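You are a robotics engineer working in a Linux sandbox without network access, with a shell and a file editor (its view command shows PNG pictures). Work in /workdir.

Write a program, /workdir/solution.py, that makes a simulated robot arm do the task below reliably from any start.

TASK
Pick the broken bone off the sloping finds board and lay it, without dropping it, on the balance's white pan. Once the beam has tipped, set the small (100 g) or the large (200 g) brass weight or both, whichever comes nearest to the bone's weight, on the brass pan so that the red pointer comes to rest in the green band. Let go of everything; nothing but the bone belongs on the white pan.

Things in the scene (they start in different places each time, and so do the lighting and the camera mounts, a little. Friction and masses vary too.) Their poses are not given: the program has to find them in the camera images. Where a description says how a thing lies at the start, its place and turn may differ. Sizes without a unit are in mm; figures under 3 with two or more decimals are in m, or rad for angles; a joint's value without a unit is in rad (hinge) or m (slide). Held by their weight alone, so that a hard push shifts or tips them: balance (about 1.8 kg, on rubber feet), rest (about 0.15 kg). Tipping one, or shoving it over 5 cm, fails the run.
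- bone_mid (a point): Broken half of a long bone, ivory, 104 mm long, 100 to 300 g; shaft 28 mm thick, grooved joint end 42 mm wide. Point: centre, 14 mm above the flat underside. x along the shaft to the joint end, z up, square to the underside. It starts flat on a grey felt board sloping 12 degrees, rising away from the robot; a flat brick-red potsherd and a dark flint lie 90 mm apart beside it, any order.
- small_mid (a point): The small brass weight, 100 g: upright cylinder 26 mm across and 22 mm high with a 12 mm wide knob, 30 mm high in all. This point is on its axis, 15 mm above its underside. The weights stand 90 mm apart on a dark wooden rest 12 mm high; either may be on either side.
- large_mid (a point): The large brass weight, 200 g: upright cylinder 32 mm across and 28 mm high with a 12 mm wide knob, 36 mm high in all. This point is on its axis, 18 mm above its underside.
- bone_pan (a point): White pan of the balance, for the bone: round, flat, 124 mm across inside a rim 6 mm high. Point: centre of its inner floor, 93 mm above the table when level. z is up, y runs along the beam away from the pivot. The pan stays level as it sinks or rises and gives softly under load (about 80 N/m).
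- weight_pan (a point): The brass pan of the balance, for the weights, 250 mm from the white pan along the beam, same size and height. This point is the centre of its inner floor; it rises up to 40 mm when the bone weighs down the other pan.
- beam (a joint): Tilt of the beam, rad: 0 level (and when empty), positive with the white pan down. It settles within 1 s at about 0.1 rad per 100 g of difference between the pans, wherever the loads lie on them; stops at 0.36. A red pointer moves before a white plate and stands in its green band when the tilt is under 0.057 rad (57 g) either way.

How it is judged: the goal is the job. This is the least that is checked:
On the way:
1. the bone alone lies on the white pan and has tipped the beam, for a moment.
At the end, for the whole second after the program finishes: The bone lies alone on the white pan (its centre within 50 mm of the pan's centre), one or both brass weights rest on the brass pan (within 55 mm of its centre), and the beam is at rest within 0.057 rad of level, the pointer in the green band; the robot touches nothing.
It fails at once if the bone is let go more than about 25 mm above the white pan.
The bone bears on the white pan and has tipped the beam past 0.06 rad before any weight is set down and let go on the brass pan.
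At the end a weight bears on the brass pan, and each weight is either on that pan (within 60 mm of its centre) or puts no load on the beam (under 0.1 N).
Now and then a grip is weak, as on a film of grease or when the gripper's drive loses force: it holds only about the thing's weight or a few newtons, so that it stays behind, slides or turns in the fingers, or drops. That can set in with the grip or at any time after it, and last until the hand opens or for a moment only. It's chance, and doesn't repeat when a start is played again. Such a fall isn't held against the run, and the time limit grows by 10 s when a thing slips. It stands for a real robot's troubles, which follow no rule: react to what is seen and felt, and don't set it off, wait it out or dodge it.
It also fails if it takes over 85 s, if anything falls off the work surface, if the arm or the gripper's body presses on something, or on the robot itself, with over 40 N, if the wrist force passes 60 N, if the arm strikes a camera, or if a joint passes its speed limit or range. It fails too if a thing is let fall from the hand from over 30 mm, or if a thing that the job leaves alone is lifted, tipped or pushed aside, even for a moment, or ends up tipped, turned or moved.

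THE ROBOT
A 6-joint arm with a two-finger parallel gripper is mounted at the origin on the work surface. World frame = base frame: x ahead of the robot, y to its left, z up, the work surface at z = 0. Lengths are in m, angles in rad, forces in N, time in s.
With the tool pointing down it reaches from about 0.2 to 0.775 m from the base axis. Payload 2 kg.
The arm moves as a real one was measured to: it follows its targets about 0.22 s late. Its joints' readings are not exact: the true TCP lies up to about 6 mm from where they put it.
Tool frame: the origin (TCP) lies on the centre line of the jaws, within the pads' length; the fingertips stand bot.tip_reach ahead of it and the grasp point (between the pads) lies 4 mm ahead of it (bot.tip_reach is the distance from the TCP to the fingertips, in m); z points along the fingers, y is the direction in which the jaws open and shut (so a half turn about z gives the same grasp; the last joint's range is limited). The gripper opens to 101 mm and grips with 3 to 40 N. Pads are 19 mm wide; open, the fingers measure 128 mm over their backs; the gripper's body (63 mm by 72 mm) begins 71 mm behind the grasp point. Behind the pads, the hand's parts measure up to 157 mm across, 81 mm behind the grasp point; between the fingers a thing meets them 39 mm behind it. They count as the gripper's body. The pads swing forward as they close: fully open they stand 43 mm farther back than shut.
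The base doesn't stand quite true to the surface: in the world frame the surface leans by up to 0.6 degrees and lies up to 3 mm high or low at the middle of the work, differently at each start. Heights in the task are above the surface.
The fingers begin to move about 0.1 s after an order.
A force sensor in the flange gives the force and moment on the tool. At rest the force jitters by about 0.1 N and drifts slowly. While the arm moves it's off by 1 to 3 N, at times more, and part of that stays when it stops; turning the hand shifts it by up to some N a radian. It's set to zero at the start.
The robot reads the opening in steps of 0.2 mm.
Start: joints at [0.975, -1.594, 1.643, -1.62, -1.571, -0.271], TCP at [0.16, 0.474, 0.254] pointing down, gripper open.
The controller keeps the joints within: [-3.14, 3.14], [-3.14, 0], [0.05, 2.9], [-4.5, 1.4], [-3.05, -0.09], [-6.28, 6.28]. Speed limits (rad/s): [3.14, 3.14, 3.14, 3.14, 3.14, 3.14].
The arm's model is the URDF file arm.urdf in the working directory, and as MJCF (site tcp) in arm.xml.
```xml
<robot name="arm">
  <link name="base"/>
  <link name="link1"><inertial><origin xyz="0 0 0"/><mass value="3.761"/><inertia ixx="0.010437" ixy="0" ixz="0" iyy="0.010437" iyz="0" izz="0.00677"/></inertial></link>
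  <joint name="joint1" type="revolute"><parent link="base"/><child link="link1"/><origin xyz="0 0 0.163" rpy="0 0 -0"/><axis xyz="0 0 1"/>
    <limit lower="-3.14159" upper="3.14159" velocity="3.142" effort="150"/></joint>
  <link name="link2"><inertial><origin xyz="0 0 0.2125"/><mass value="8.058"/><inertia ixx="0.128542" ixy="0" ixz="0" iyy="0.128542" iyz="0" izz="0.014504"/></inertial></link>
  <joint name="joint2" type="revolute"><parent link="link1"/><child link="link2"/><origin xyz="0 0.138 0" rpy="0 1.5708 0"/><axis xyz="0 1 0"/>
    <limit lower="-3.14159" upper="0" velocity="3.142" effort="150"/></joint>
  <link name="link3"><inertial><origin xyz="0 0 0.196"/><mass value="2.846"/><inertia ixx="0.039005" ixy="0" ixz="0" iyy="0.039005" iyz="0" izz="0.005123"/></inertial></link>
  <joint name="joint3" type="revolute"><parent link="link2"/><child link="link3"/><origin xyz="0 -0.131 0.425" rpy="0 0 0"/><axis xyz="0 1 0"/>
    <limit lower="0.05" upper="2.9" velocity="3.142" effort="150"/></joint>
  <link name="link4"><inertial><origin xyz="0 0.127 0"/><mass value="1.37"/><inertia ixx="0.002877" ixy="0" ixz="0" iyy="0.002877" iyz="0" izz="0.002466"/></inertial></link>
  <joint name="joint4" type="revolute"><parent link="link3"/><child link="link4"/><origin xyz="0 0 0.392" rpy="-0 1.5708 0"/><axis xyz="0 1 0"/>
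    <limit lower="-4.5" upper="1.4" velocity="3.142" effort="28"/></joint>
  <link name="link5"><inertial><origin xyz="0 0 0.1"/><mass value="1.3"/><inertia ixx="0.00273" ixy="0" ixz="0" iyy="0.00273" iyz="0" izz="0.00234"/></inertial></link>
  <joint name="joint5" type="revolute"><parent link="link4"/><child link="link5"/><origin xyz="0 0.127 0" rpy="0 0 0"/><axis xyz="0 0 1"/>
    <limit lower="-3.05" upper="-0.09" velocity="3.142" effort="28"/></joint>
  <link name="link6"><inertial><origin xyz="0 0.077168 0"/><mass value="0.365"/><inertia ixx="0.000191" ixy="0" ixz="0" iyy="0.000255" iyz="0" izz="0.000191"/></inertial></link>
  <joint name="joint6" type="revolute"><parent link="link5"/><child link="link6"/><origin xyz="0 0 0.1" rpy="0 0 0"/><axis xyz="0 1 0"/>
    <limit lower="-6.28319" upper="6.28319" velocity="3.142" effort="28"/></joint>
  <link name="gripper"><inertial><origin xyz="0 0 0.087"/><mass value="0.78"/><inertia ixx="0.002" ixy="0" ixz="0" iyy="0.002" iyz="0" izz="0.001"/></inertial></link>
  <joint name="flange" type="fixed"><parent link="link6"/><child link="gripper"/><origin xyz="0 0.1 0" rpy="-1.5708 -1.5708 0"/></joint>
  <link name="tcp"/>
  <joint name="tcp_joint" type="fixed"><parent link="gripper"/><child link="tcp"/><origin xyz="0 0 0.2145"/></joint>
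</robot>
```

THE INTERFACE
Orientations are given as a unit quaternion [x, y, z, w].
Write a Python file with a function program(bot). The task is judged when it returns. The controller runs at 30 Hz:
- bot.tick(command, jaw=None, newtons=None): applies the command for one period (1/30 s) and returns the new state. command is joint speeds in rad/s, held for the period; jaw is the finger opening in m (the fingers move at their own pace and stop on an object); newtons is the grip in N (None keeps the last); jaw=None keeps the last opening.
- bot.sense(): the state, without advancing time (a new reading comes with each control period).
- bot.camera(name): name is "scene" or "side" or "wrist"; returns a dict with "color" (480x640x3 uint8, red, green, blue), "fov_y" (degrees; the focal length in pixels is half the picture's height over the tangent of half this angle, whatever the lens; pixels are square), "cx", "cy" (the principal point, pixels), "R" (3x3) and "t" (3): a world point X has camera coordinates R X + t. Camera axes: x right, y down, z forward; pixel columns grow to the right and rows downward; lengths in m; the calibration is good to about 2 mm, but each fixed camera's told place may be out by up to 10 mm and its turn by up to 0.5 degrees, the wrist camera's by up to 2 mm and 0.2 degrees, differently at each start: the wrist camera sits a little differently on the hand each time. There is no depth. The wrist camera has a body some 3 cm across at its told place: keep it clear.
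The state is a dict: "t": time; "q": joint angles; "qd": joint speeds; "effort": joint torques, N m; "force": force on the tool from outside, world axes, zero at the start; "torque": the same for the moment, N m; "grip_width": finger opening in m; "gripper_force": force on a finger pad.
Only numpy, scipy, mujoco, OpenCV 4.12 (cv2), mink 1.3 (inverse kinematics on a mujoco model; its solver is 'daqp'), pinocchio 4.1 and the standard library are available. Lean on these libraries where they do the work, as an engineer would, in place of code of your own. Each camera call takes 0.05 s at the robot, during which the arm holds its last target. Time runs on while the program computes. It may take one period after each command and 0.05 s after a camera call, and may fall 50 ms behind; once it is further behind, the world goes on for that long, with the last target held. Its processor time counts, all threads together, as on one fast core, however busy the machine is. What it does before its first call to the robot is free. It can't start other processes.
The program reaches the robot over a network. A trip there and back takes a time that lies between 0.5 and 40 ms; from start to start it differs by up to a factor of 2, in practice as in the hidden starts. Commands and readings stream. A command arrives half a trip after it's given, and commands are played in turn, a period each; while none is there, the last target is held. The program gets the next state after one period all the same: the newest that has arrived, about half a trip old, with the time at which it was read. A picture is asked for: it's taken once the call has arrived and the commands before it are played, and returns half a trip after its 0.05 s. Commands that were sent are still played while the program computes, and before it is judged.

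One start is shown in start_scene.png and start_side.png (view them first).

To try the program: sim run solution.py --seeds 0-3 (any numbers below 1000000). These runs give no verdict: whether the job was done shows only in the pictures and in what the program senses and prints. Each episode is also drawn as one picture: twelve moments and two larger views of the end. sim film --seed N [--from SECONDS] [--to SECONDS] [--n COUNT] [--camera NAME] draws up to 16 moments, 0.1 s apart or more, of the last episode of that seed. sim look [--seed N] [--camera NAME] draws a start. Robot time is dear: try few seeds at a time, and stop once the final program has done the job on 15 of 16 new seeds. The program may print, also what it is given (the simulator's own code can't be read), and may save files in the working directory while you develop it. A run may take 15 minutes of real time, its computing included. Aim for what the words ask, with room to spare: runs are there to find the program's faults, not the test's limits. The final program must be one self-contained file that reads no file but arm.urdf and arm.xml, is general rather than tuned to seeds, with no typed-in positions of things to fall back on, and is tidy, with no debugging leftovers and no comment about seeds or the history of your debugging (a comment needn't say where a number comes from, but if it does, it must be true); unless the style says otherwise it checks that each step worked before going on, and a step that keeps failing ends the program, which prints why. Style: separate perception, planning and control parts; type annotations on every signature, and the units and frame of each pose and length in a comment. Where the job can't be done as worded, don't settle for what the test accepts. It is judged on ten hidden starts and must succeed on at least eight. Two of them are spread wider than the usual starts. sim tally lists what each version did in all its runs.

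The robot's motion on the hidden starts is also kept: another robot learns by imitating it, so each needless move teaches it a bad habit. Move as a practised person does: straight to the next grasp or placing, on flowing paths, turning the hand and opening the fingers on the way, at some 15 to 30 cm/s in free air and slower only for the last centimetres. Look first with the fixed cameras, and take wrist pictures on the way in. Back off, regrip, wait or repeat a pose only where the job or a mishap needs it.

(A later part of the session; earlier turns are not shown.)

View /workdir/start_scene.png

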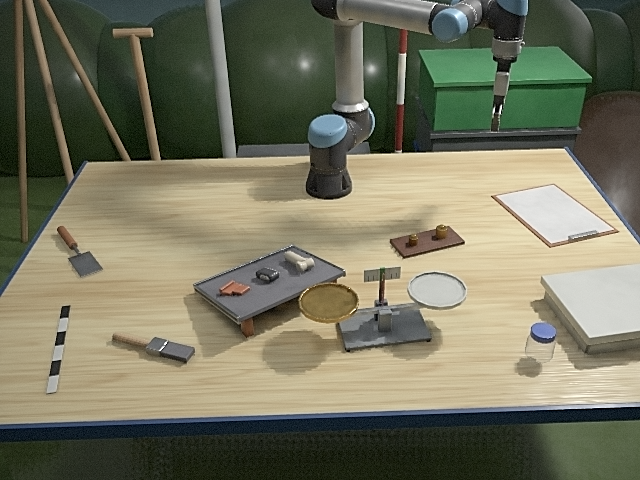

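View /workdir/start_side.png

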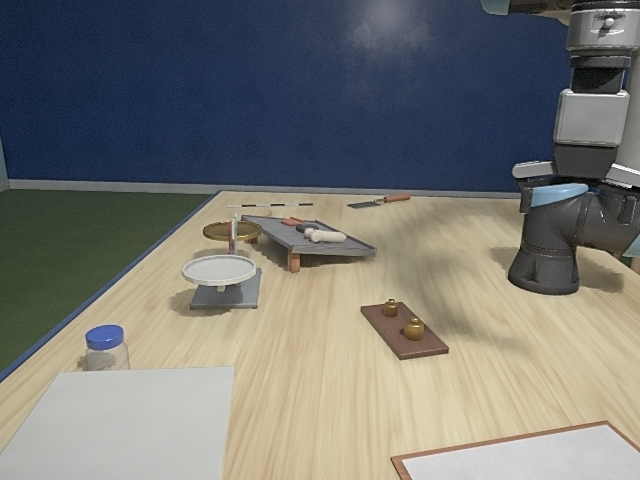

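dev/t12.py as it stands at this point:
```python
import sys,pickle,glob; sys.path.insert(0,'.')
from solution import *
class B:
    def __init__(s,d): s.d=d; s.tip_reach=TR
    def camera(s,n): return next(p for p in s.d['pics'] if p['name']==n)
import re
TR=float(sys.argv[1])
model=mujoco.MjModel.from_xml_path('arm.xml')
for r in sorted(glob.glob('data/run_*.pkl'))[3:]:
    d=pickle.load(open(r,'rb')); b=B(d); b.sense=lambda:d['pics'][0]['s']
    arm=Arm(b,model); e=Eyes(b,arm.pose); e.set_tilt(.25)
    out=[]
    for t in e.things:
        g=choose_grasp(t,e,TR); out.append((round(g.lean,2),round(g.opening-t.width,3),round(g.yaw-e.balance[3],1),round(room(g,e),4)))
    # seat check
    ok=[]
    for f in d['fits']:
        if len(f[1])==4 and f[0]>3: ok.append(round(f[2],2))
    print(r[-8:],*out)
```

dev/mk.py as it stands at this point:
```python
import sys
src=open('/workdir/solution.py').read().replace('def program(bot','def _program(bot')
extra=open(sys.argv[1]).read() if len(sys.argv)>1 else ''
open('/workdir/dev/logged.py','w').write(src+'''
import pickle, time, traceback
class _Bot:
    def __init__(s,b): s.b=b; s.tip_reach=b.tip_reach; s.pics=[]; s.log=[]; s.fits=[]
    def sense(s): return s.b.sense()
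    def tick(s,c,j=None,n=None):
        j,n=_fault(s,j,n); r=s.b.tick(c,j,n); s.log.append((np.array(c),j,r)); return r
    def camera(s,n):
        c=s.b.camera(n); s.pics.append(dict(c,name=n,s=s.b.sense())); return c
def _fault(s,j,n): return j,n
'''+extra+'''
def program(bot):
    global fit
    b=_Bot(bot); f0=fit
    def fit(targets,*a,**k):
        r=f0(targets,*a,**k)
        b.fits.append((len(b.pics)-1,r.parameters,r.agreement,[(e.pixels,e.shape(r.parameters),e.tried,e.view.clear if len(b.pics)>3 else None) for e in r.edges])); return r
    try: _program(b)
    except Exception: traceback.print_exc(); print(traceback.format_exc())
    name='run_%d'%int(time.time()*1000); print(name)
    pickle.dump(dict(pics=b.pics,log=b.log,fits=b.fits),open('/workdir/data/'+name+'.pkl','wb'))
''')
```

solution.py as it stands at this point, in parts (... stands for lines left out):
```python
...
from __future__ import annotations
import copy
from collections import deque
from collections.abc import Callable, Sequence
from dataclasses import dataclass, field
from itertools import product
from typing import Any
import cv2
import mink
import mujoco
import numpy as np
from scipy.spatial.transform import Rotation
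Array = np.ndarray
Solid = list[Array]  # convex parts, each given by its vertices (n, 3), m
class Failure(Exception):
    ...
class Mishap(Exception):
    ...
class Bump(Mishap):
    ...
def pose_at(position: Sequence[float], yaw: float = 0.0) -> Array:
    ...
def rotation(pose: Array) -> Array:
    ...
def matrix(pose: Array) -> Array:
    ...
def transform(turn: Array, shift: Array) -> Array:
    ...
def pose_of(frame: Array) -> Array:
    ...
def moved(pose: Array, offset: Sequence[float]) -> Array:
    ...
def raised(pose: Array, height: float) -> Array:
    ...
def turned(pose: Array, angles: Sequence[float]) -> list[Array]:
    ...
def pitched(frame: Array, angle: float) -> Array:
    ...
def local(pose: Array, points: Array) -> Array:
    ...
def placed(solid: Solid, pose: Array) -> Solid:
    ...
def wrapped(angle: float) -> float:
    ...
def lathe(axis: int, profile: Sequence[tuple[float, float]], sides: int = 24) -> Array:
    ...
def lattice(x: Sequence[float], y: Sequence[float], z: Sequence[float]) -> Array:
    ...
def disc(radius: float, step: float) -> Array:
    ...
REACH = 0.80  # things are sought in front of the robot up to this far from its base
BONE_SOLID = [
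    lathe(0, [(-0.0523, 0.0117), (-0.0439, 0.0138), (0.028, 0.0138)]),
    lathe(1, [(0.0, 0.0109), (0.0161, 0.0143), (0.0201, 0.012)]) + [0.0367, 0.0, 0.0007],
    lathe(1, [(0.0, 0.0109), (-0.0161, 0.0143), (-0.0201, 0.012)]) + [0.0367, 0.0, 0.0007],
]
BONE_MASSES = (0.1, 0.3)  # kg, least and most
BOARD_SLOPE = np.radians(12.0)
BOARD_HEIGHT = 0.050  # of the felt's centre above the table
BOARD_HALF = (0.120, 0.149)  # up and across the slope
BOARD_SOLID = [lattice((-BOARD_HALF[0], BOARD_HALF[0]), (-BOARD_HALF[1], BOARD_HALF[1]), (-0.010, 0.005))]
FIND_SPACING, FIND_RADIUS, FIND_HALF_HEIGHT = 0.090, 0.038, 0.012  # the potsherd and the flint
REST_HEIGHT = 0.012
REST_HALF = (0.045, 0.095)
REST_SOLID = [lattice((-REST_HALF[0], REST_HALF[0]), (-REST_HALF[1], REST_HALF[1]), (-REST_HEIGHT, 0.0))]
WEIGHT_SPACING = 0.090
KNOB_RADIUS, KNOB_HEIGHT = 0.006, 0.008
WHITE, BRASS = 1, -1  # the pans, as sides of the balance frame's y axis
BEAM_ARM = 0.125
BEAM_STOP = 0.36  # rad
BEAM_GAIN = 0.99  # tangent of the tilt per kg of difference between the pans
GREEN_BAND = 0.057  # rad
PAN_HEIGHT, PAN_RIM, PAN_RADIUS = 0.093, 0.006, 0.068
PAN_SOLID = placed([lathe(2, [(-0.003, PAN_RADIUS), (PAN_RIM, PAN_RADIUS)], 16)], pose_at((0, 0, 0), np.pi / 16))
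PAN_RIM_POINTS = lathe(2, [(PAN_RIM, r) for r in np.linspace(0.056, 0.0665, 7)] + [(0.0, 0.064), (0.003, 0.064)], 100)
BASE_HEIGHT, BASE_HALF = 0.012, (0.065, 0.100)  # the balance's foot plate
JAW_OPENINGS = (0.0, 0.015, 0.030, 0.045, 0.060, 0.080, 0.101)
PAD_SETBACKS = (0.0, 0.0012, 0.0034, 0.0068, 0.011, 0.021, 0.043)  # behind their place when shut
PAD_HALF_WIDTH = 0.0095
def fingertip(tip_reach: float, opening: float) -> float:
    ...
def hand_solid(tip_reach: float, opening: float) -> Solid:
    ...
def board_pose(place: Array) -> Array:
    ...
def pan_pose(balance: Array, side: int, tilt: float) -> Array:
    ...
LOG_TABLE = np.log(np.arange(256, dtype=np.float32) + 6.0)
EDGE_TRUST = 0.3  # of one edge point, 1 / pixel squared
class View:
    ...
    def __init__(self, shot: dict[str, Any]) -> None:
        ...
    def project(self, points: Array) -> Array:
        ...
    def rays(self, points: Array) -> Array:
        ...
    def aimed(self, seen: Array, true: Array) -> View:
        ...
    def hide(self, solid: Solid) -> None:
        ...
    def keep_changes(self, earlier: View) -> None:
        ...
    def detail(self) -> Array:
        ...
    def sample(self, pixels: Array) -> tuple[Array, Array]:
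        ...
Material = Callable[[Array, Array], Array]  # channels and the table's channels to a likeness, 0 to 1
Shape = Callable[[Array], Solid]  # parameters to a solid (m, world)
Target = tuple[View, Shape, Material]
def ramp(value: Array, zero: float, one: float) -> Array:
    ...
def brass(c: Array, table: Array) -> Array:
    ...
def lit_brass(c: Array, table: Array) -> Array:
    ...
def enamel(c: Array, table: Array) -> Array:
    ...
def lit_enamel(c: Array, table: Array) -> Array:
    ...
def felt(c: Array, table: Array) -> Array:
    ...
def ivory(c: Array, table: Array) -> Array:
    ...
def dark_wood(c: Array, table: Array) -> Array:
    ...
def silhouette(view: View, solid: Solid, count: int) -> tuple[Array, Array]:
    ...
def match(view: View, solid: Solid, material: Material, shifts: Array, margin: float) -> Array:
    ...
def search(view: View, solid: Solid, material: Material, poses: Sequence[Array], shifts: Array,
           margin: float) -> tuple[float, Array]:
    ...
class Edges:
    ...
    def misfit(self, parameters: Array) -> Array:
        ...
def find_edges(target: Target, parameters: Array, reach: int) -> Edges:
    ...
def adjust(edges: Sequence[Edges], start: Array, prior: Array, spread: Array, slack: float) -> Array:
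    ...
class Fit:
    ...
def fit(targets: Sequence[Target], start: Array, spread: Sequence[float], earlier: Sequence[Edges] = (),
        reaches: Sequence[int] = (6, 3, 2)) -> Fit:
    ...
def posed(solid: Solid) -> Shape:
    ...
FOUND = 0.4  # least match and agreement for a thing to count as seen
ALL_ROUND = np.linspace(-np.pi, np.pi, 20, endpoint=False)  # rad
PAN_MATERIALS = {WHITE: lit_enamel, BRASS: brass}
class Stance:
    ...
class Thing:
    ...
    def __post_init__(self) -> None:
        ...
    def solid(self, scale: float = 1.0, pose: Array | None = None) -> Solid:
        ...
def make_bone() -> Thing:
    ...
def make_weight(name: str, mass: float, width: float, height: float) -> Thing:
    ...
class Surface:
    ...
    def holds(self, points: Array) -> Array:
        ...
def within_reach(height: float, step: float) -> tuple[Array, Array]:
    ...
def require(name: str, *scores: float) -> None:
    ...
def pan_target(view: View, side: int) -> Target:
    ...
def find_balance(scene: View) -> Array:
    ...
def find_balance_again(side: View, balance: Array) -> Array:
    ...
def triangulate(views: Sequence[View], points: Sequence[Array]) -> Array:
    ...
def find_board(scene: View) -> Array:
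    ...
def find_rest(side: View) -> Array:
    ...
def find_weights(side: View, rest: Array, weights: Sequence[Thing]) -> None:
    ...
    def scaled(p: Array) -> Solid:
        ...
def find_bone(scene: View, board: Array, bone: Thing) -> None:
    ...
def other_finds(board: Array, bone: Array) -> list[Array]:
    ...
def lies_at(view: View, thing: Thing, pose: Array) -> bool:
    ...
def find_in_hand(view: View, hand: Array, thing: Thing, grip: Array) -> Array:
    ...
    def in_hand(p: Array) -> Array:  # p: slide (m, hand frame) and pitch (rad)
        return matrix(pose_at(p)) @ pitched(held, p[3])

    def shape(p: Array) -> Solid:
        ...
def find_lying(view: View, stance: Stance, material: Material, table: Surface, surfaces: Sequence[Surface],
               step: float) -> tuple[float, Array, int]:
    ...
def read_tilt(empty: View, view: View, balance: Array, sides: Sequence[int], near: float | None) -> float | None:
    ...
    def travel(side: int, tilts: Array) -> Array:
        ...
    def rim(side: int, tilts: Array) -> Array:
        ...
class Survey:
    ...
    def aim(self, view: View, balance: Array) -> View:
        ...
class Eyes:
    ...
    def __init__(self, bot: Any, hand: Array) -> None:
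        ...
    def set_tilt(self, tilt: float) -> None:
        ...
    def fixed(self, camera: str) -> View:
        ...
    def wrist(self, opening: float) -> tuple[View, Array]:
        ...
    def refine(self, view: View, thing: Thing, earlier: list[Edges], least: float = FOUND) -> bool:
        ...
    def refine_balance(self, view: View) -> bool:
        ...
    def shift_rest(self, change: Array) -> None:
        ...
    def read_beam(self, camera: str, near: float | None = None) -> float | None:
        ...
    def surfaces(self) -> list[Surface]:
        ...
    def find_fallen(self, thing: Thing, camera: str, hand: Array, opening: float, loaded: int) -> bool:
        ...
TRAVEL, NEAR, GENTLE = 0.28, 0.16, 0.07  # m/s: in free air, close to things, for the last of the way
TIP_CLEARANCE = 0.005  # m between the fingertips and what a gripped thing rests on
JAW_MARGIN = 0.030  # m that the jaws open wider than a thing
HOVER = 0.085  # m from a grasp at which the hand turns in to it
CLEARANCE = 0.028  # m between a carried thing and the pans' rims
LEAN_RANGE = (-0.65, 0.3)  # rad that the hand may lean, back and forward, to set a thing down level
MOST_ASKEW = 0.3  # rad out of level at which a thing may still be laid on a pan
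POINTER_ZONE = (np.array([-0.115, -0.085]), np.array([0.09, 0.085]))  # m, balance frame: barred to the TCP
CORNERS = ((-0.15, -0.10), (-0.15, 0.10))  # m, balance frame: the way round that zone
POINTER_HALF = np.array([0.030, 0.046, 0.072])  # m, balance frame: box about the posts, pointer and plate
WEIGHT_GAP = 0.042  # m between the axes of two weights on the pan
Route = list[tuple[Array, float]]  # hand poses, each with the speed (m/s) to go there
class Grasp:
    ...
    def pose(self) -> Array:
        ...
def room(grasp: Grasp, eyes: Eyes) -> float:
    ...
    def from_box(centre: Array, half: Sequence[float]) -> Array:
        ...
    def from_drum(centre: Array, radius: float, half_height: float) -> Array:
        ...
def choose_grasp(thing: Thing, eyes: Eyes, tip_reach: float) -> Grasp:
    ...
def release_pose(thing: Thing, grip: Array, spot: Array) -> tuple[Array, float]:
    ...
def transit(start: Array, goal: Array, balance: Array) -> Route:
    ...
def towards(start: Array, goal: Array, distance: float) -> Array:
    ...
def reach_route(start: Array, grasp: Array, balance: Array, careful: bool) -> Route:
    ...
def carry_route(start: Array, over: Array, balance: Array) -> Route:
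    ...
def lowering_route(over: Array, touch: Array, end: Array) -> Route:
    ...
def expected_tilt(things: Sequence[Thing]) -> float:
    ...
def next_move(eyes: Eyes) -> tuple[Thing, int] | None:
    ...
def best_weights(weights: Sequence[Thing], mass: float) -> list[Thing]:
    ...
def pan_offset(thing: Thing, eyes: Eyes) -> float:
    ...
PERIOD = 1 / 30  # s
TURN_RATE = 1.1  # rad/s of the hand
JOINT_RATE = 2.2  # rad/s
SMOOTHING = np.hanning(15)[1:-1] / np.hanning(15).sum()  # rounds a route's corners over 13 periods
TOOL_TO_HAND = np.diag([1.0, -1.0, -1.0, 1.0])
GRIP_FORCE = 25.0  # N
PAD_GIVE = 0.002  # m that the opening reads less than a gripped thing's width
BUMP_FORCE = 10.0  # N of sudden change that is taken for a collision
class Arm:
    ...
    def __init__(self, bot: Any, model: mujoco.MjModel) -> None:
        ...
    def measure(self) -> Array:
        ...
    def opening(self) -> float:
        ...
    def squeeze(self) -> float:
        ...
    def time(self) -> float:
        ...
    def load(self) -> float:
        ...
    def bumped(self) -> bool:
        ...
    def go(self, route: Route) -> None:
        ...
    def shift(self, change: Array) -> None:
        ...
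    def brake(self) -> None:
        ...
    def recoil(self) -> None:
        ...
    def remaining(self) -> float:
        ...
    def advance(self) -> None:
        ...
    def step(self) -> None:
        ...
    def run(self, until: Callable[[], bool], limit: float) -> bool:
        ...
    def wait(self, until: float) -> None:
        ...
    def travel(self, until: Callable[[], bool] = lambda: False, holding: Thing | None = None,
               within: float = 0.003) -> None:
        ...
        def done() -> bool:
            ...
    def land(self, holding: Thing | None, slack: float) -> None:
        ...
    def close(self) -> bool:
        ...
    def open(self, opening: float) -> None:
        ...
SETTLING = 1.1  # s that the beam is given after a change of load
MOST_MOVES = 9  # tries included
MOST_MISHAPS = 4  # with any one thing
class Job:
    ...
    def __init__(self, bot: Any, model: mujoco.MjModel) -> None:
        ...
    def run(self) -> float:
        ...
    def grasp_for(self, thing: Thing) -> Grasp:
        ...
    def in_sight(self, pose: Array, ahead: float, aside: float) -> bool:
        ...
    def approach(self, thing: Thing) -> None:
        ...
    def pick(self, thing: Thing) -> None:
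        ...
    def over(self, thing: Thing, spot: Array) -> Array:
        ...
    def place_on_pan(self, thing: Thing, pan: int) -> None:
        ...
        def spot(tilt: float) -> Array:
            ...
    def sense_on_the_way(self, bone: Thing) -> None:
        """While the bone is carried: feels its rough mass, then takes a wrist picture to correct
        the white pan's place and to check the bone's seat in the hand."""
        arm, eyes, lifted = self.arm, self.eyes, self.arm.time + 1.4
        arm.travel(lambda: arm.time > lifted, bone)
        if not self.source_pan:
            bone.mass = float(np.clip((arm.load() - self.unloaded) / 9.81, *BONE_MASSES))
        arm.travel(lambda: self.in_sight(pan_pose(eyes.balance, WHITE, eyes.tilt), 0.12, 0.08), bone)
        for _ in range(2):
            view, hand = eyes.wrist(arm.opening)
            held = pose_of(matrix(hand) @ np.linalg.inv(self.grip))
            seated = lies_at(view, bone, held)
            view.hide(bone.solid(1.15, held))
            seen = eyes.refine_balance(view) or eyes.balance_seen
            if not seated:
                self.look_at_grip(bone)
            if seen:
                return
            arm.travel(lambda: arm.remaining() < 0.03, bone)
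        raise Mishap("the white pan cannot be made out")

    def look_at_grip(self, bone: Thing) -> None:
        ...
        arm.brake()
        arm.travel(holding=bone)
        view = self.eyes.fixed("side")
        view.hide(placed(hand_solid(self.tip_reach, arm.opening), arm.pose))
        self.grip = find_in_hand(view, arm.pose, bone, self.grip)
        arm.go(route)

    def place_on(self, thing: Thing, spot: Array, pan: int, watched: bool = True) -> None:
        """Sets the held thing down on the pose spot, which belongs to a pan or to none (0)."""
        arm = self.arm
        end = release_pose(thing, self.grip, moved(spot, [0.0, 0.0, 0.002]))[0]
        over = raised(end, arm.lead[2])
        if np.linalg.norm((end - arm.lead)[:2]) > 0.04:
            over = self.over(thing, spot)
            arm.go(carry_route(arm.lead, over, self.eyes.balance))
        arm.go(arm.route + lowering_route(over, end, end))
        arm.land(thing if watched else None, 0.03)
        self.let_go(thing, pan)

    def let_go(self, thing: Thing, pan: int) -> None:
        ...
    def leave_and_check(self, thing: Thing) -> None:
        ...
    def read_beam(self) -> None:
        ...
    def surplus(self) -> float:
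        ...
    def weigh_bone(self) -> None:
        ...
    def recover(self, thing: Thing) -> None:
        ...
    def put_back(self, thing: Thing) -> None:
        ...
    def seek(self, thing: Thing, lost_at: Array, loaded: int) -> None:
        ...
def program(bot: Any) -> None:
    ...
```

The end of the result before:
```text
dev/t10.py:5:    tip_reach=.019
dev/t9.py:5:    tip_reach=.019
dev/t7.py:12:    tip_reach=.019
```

```bash
cd /workdir && python dev/t12.py .019; cat > dev/t13.py <<'E'
import sys,pickle,glob; sys.path.insert(0,'.')
from solution import *
bone=make_bone()
for r in sorted(glob.glob('data/run_*.pkl'))[3:]:
    d=pickle.load(open(r,'rb')); out=[];last=None
    for f in d['fits']:
        if len(f[1])==4 and f[0]>3 and f[0]!=last:
            last=f[0]; v=View(d['pics'][f[0]]); px,sol,_,cl=f[3][0]
            A=np.vstack(BONE_SOLID); Bq=np.vstack(sol); R=Rotation.align_vectors(Bq-Bq.mean(0),A-A.mean(0))[0].as_matrix()
            pose=pose_of(transform(R,Bq.mean(0)-R@A.mean(0)))
            mount=np.linalg.inv(View(d['pics'][2]).frame)
            if cl is not None:
                import solution as S
                m=mujoco.MjModel.from_xml_path('arm.xml')
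                class B:
                    def sense(s): return d['pics'][0]['s']
                hand=pose_of(v.frame@mount@matrix(Arm(B(),m).pose)); v.hide(placed(hand_solid(.019,.025),hand))
            g=fit([(v,posed(BONE_SOLID),ivory)],pose,(0.002, 0.002, 0.002, 0.01, 0.03, 0.03),reaches=(5,3,2))
            out.append((round(f[2],2),round(g.agreement,2)))
    print(r[-8:],out)
E
python dev/t13.py
```

```text
2354.pkl (0.0, 0.03, np.float64(-0.4), 0.0079) (0.0, 0.03, np.float64(0.0), 0.0274) (0.0, 0.03, np.float64(0.0), 0.0241)
3154.pkl (0.0, 0.03, np.float64(-0.5), 0.0098) (0.0, 0.03, np.float64(0.0), 0.0183) (0.0, 0.03, np.float64(0.0), 0.0341)
3872.pkl (0.0, 0.03, np.float64(-0.6), 0.0076) (0.0, 0.03, np.float64(0.0), 0.028) (0.0, 0.03, np.float64(0.0), 0.0249)
2690.pkl (0.0, 0.03, np.float64(-0.7), 0.0077) (0.0, 0.03, np.float64(0.0), 0.033) (0.0, 0.03, np.float64(0.0), 0.0298)
1849.pkl (0.0, 0.03, np.float64(-0.4), 0.0076) (0.0, 0.03, np.float64(0.0), 0.029) (0.0, 0.03, np.float64(0.0), 0.0259)
2649.pkl (0.0, 0.03, np.float64(-0.6), 0.0094) (0.0, 0.03, np.float64(0.0), 0.0277) (0.0, 0.03, np.float64(0.0), 0.0245)
3706.pkl (0.0, 0.03, np.float64(-0.7), 0.01) (0.0, 0.03, np.float64(0.0), 0.0284) (0.0, 0.03, np.float64(0.0), 0.0253)
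5915.pkl (0.0, 0.03, np.float64(-0.5), 0.0102) (0.0, 0.03, np.float64(0.0), 0.0295) (0.0, 0.03, np.float64(0.0), 0.026)
1141.pkl (0.0, 0.03, np.float64(-0.8), 0.0077) (0.0, 0.03, np.float64(0.0), 0.026) (0.0, 0.03, np.float64(0.0), 0.0228)
3664.pkl (0.0, 0.03, np.float64(-0.6), 0.0076) (0.0, 0.03, np.float64(0.0), 0.0305) (0.0, 0.03, np.float64(0.0), 0.0273)
3496.pkl (0.0, 0.03, np.float64(-0.8), 0.0077) (0.0, 0.03, np.float64(0.0), 0.0259) (0.0, 0.03, np.float64(0.0), 0.0226)
4450.pkl (0.0, 0.03, np.float64(-0.5), 0.008) (0.0, 0.03, np.float64(0.0), 0.0287) (0.0, 0.03, np.float64(0.0), 0.0255)
4572.pkl (0.0, 0.03, np.float64(-0.4), 0.0077) (0.0, 0.03, np.float64(0.0), 0.0317) (0.0, 0.03, np.float64(0.0), 0.0286)
3438.pkl (0.0, 0.03, np.float64(-0.8), 0.0077) (0.0, 0.03, np.float64(0.0), 0.0259) (0.0, 0.03, np.float64(0.0), 0.0226)
4212.pkl (0.0, 0.03, np.float64(-0.6), 0.0076) (0.0, 0.03, np.float64(0.0), 0.0305) (0.0, 0.03, np.float64(0.0), 0.0273)
0654.pkl (0.0, 0.03, np.float64(-0.5), 0.0094) (0.0, 0.03, np.float64(0.0), 0.0293) (0.0, 0.03, np.float64(0.0), 0.0263)
1916.pkl (0.0, 0.03, np.float64(-0.7), 0.0077) (0.0, 0.03, np.float64(0.0), 0.0347) (0.0, 0.03, np.float64(0.0), 0.0313)
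9424.pkl (0.0, 0.03, np.float64(-0.3), 0.0078) (0.0, 0.03, np.float64(0.0), 0.0328) (0.0, 0.03, np.float64(0.0), 0.0293)
1050.pkl (0.0, 0.03, np.float64(-0.2), 0.0081) (0.0, 0.03, np.float64(0.0), 0.028) (0.0, 0.03, np.float64(0.0), 0.0247)
2556.pkl (0.0, 0.03, np.float64(-0.4), 0.0081) (0.0, 0.03, np.float64(0.0), 0.0292) (0.0, 0.03, np.float64(0.0), 0.0262)
4869.pkl (0.0, 0.03, np.float64(-0.8), 0.0102) (0.0, 0.03, np.float64(0.0), 0.0272) (0.0, 0.03, np.float64(0.0), 0.024)
2354.pkl [(0.81, 0.94)]
3154.pkl [(0.61, 0.7)]
3872.pkl [(0.81, 0.78)]
2690.pkl [(0.67, 0.7)]
1849.pkl [(0.72, 0.62), (0.78, 0.84), (0.78, 0.78), (0.72, 0.87), (0.69, 0.75), (0.81, 0.84)]
2649.pkl [(0.73, 0.78), (0.64, 0.67), (0.75, 0.75), (0.73, 0.72), (0.67, 0.75), (0.72, 0.69)]
3706.pkl [(0.52, 0.59)]
5915.pkl [(0.48, 0.56)]
1141.pkl [(0.64, 0.64)]
3664.pkl []
3496.pkl [(0.74, 0.75)]
4450.pkl [(0.19, 0.25)]
4572.pkl [(0.75, 0.91)]
3438.pkl [(0.29, 0.3)]
4212.pkl [(0.33, 0.33)]
0654.pkl [(0.94, 0.94)]
1916.pkl [(0.73, 0.76)]
9424.pkl [(0.81, 0.81)]
1050.pkl [(0.33, 0.36)]
2556.pkl [(0.35, 0.38)]
4869.pkl [(0.56, 0.65)]
```

```bash
cd /workdir && cat dev/trace.py > dev/turn.py && cat >> dev/turn.py <<'E'
_fih=find_in_hand
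def find_in_hand(view,hand,thing,grip):
    r=_fih(view,hand,thing,grip); print(' in hand',np.round(pose_of(np.linalg.inv(grip)@r),3)); return r
_cg=choose_grasp
_st={'first':True}
def choose_grasp(t,e,r):
    g=_cg(t,e,r)
    if t.name=='bone' and _st['first']: g.slide=-0.016
    return g
def _fault(s,j,n):
    if not s.log: s.t0=None; s.len=[.15,.5][int(abs(s.pics[0]['t'][0])*1e6)%2]; print('weak for',s.len); return j,n
    st=s.log[-1][2]
    if s.t0 is None and st['gripper_force']>5 and st['grip_width']>.01: s.t0=st['t']; _st['first']=False
    if s.t0 and s.t0+1.0<st['t']<s.t0+1.0+s.len: return j,3.0
    return j,n
E
python dev/mk.py dev/turn.py && sim run dev/logged.py --seeds 20-21
```

```text
seed 20: ran (18.02 s, 0.19 s of it while the program computed)
  peaks (forces smoothed over 0.04 s; joint_speed as a share of its limit): {'wrist_N': 5.91, 'joint_speed': 0.26}
  printed:
    weak for 0.15
     refine bone True [ 14.5  -1.8   3.1 -13.6] [ 0.5685 -0.2277  0.0659]
     refine bone True [-1.3  2.4  3.2  4.4] [ 0.5672 -0.2254  0.0691]
     pan True [ -5.5   4.6   4.1 -25.4]
     beam scene 0.15 expected 0.143
     beam side 0.15 expected 0.143
     refine large weight True [-1.3 -2.2  0.   0. ] [0.5085 0.3939 0.0341]
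     refine large weight True [-0.1  0.6  0.   0. ] [0.5084 0.3945 0.0341]
     beam scene -0.048 expected -0.0468
     beam side -0.049 expected -0.0468
    Done: the bone weighs about 151 g; with the large weight the tilt is -0.049 rad
    run_1799216978176
seed 21: ran (19.29 s, 0.21 s of it while the program computed)
  peaks (forces smoothed over 0.04 s; joint_speed as a share of its limit): {'wrist_N': 5.58, 'joint_speed': 0.32}
  printed:
    weak for 0.15
     refine bone True [15.  -0.7  3.8 20.5] [ 0.4942 -0.4386  0.0667]
     refine bone True [ 0.1  1.   2.4 -0. ] [ 0.4943 -0.4375  0.0691]
     pan True [ 10.7  -2.5   3.  -29.1]
     beam scene 0.239 expected 0.2838
     beam side 0.237 expected 0.2838
     refine large weight True [-1.6  6.1  0.   0. ] [0.4328 0.2995 0.033 ]
     beam scene 0.044 expected 0.0446
     beam side 0.045 expected 0.0446
    Done: the bone weighs about 245 g; with the large weight the tilt is +0.044 rad
    run_1799216980555
seed 20 drawn, picture: /workdir/pics/film_46_20.png
seed 21 drawn, picture: /workdir/pics/film_46_21.png
2 run
```

```bash
cd /workdir && sed -i 's/g.slide=-0.016/g.slide=-0.026/; s/\[.15,.5\]/[.9,.9]/; s/s.t0+1.0<st\[.t.\]<s.t0+1.0+s.len/s.t0+.7<st["t"]<s.t0+.7+s.len/' dev/turn.py && python dev/mk.py dev/turn.py && sim run dev/logged.py --seeds 20-21
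```

```text
seed 20: ran (18.66 s, 0.18 s of it while the program computed)
  peaks (forces smoothed over 0.04 s; joint_speed as a share of its limit): {'wrist_N': 7.49, 'joint_speed': 0.46}
  printed:
    weak for 0.9
     refine bone True [ 14.7  -2.    2.9 -12.9] [ 0.5687 -0.2279  0.0658]
     refine bone True [-1.6  2.5  3.4  4.5] [ 0.5671 -0.2254  0.0692]
     pan True [ -0.    5.5  -3.4 -47.1]
     in hand [-0.01  -0.     0.005  0.     0.    -0.474]
     beam scene 0.171 expected 0.142
     refine large weight True [-11.9  -0.2   0.    0. ] [0.5047 0.3963 0.0266]
     refine large weight True [-0.  -0.8  0.   0. ] [0.5047 0.3955 0.0266]
     beam scene -0.031 expected -0.0253
    Done: the bone weighs about 169 g; with the large weight the tilt is -0.031 rad
    run_1799217005656
seed 21: ran (16.13 s, 1.78 s of it while the program computed)
  peaks (forces smoothed over 0.04 s; joint_speed as a share of its limit): {'wrist_N': 17.3, 'joint_speed': 0.32}
  printed:
    weak for 0.9
     refine bone True [14.9 -0.4  4.5 20.4] [ 0.4942 -0.4382  0.0673]
     refine bone True [0.2 0.7 2.1 1.1] [ 0.4943 -0.4375  0.0694]
     pan True [ 10.8  -2.5   3.1 -28.4]
     in hand [ 0.  0.  0.  0. -0.  0.]
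     beam scene 0.03 expected 0.2887
    12.0 s: the beam does not answer to the bone
     beam scene 0.027 expected 0.03
     fallen bone wrist False [ 0.689  0.17   0.112 -0.013  0.     0.   ] 0 0
     fallen bone scene True [0.675 0.106 0.017 1.295 0.    0.   ] 0 0
    Stopped: there is no room for the hand at the bone
    run_1799217004362
seed 20 drawn, picture: /workdir/pics/film_48_20.png
seed 21 drawn, picture: /workdir/pics/film_48_21.png
2 run
```

```bash
cd /workdir && sim film --seed 21 --from 6.4 --to 11.4 --n 12 --camera side; python - <<'E'
import pickle,cv2,numpy as np,sys
sys.path.insert(0,'.')
from solution import *
ims=[]
for r in ('run_1799217005656','run_1799217004362'):
    d=pickle.load(open(f'data/{r}.pkl','rb'))
    fs=[f for f in d['fits'] if 5<=f[0]<=6]
    for k in (5,6):
        p=d['pics'][k]; v=View(p); im=cv2.resize(p['color'][...,::-1],None,fx=1.5,fy=1.5)
        for f in fs:
            if f[0]==k:
                print(r,k,np.round(f[1],3),f[2])
                for px,sol,_,cl in f[3]:
                    for part in sol: cv2.polylines(im,[cv2.convexHull(((v.project(part)+.2)*1.5).astype(np.int32))],True,(255,0,0),1)
                    for q in px: cv2.circle(im,tuple(((q+.2)*1.5).astype(int)),1,(0,0,255),-1)
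        ims.append(im)
cv2.imwrite('pics/z.png',np.vstack([np.hstack(ims[i:i+2]) for i in (0,2)]))
E
ls -t pics | head -3
```

View /workdir/pics/z.png

```text
picture: /workdir/pics/part_1_21.png
run_1799217005656 5 [ 0.574  0.22   0.143  0.038 -0.005 -0.026] 0.35714285714285715
run_1799217005656 5 [ 0.668  0.128  0.09  -0.03   0.     0.     0.   ] 1.0
run_1799217005656 6 [ 0.001  0.    -0.019  0.474] 0.6829268292682927
run_1799217004362 5 [ 0.577  0.14   0.142 -0.093 -0.015 -0.029] 0.023255813953488372
run_1799217004362 5 [ 0.689  0.045  0.096 -0.014  0.     0.     0.   ] 1.0
run_1799217004362 6 [ 0.005  0.     0.005 -1.227] 0.46153846153846156
z.png
part_1_21.png
film_48_21.png
```

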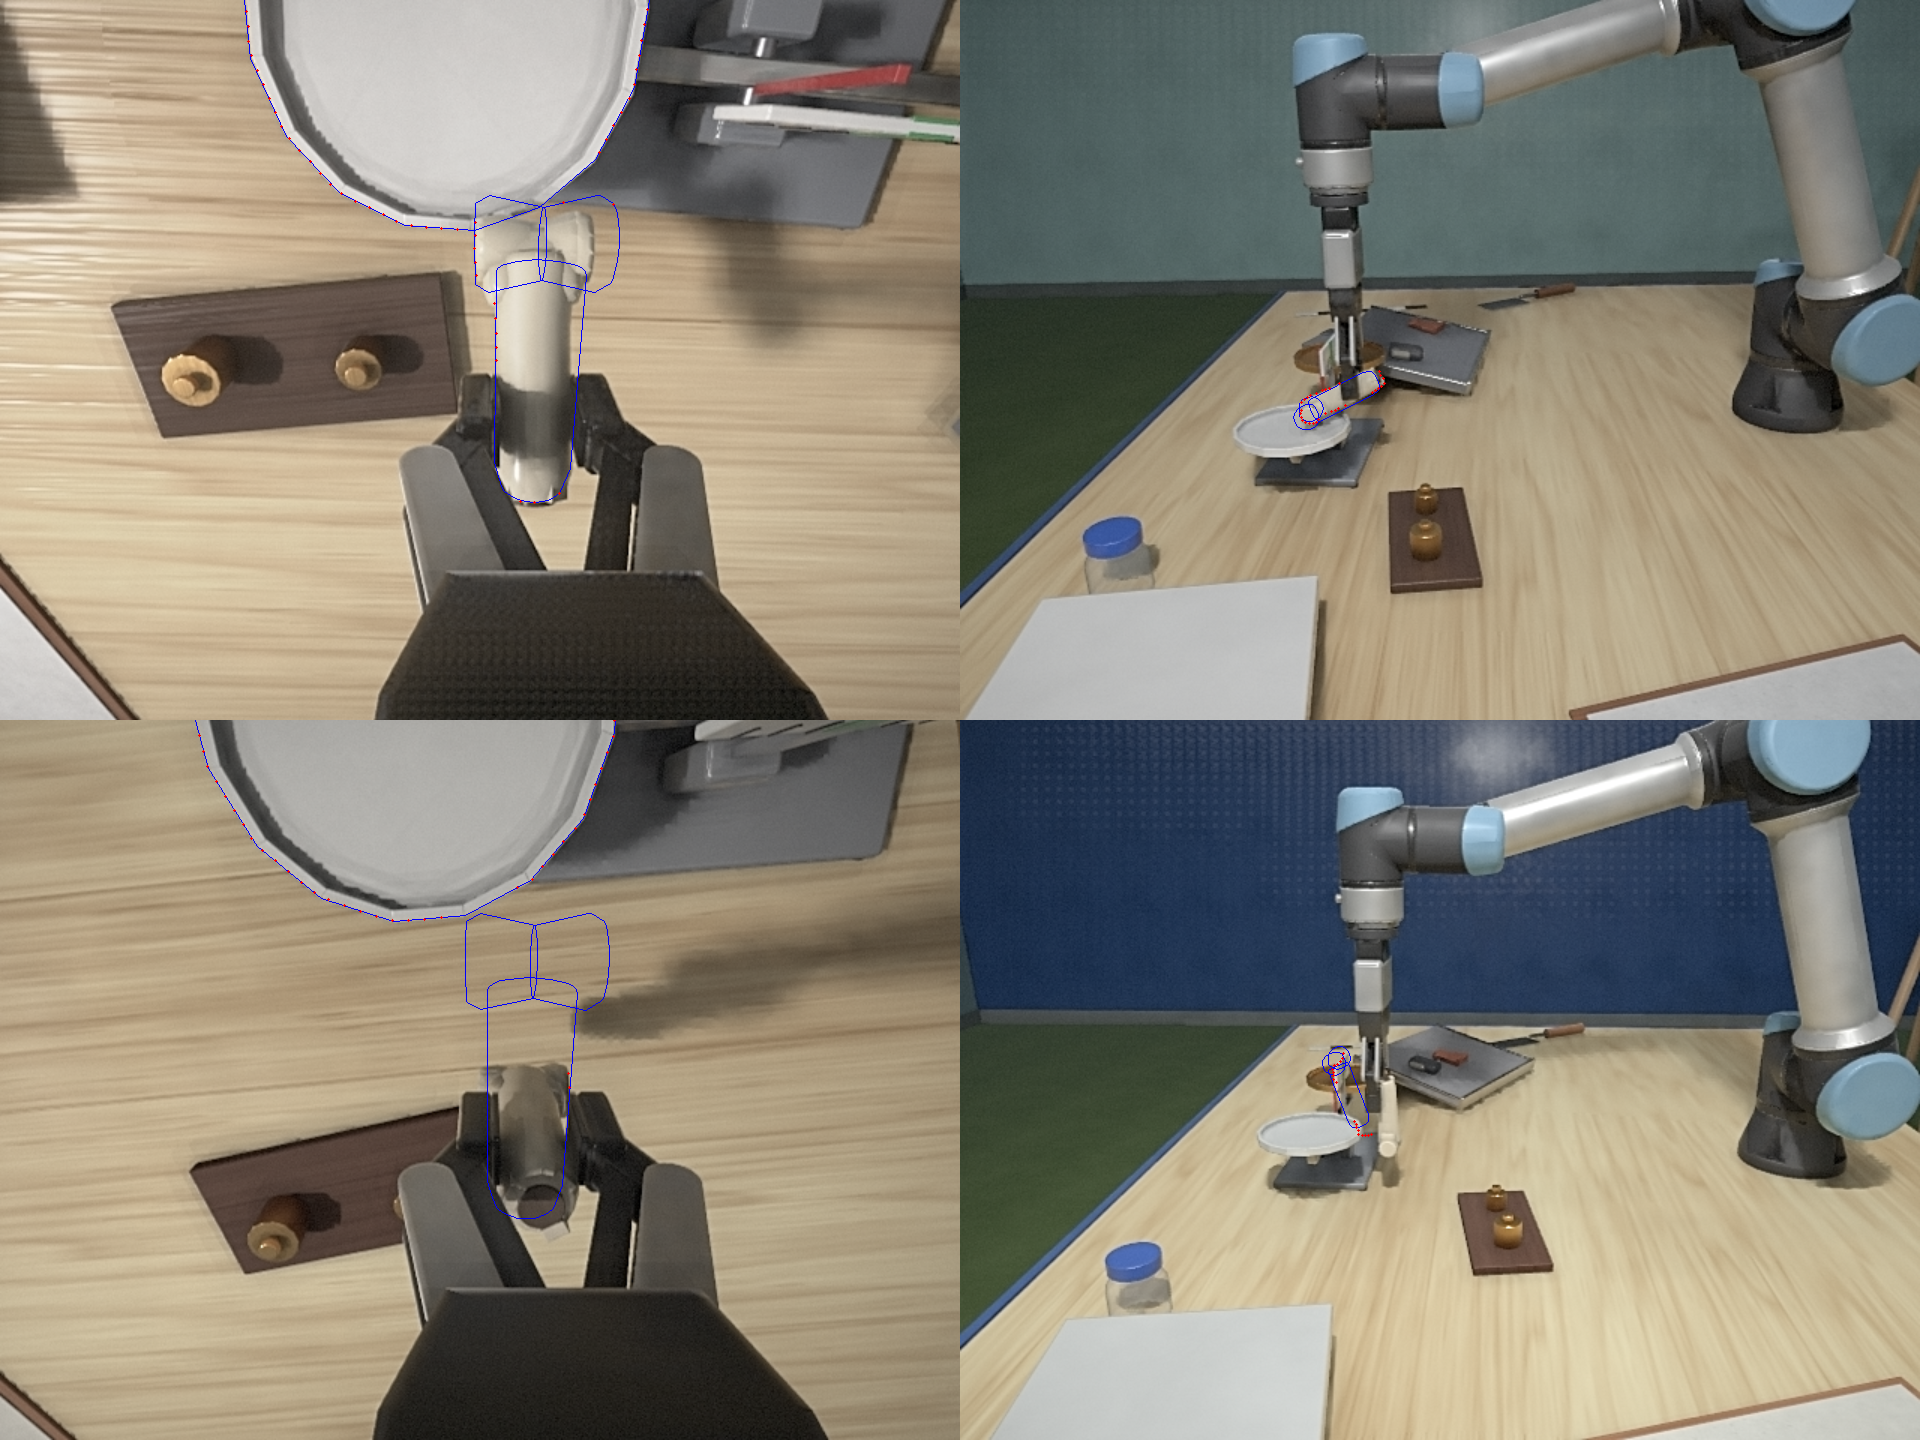

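```bash
cd /workdir && python - <<'E'
s=open('solution.py').read()
def rep(a,b):
    global s
    assert s.count(a)==1,(s.count(a),a)
    s=s.replace(a,b)
rep("return matrix(pose_at(p)) @ pitched(held, p[3])","return pitched(matrix(pose_at(p)), p[3]) @ held")
a=s.index("        for _ in range(2):\n            view, hand = eyes.wrist"); b=s.index("    def place_on(self")
s=s[:a]+'''        for attempt in range(3):
            view, hand = eyes.wrist(arm.opening)
            held = pose_of(matrix(hand) @ np.linalg.inv(self.grip))
            if attempt == 0 and not lies_at(view, bone, held):
                self.look_at_grip(bone)
                continue
            view.hide(bone.solid(1.15, held))
            if eyes.refine_balance(view) or eyes.balance_seen:
                return
            arm.travel(lambda: arm.remaining() < 0.03, bone)
        raise Mishap("the white pan cannot be made out")

    def look_at_grip(self, bone: Thing) -> None:
        """Pauses, high enough for a hanging bone to clear the pan, while the side camera shows how
        the bone now lies in the fingers."""
        arm, route = self.arm, self.arm.route or [(self.arm.lead, NEAR)]
        arm.brake()
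        arm.go([(raised(arm.lead, arm.lead[2] + 0.035), TRAVEL)])
        arm.travel(holding=bone)
        view = self.eyes.fixed("side")
        view.hide(placed(hand_solid(self.tip_reach, arm.opening), arm.pose))
        self.grip = find_in_hand(view, arm.pose, bone, self.grip)
        arm.go([(raised(pose, arm.lead[2]), speed) for pose, speed in route])

'''+s[b:]
open('solution.py','w').write(s)
E
python dev/mk.py dev/turn.py && sim run dev/logged.py --seeds 20-21
```

```text
seed 20: ran (27.34 s, 0.86 s of it while the program computed)
  peaks (forces smoothed over 0.04 s; joint_speed as a share of its limit): {'wrist_N': 9.42, 'joint_speed': 0.27}
  printed:
    weak for 0.9
     refine bone True [ 14.7  -2.    2.9 -12.9] [ 0.5687 -0.2279  0.0658]
     refine bone True [-1.6  2.5  3.4  4.5] [ 0.5671 -0.2254  0.0692]
    7.2 s: the hand met something in its way
     refine bone False [0. 0. 0. 0.] [ 0.566  -0.2248  0.1041]
     beam scene 0.013 expected 0.0
     fallen bone wrist True [ 0.554 -0.226  0.065  0.109 -0.026 -0.208] 0 0
     refine bone True [ 0.2 -0.  -0.   0.1] [ 0.5542 -0.2261  0.065 ]
     pan True [ -2.6   5.5   4.  -46. ]
     beam scene 0.164 expected 0.1827
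     refine large weight True [-6.3 -1.8  0.   0. ] [0.5085 0.395  0.034 ]
     beam scene -0.036 expected -0.0325
    Done: the bone weighs about 164 g; with the large weight the tilt is -0.036 rad
    run_1799217073214
seed 21: ran (30.89 s, 0.83 s of it while the program computed)
  peaks (forces smoothed over 0.04 s; joint_speed as a share of its limit): {'wrist_N': 5.7, 'joint_speed': 0.51}
  printed:
    weak for 0.9
     refine bone True [14.6 -0.5  3.8 12.9] [ 0.4939 -0.4384  0.0666]
     refine bone True [0.5 0.8 2.8 7.5] [ 0.4944 -0.4375  0.0694]
     in hand [-0.011 -0.     0.018  0.     0.    -1.627]
     pan True [ 10.8  -2.2   2.5 -29. ]
    8.9 s: the bone has turned in the fingers
     refine bone False [0. 0. 0. 0.] [ 0.4884 -0.4344  0.101 ]
     beam scene 0.0 expected 0.0
     fallen bone wrist True [ 0.443 -0.405  0.057 -0.631 -0.097 -0.186] 0 0
     refine bone True [ 0.8 -0.3 -0.  -5.4] [ 0.4437 -0.4054  0.0569]
     pan True [-0.5 -0.2  0.7 -3.2]
     beam scene 0.24 expected 0.2342
     beam side 0.237 expected 0.2342
     refine large weight True [-1.9  6.   0.   0. ] [0.4326 0.2995 0.0325]
     beam scene 0.044 expected 0.0451
     beam side 0.045 expected 0.0451
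    Done: the bone weighs about 245 g; with the large weight the tilt is +0.044 rad
    run_1799217079128
seed 20 drawn, picture: /workdir/pics/film_50_20.png
seed 21 drawn, picture: /workdir/pics/film_50_21.png
2 run
```

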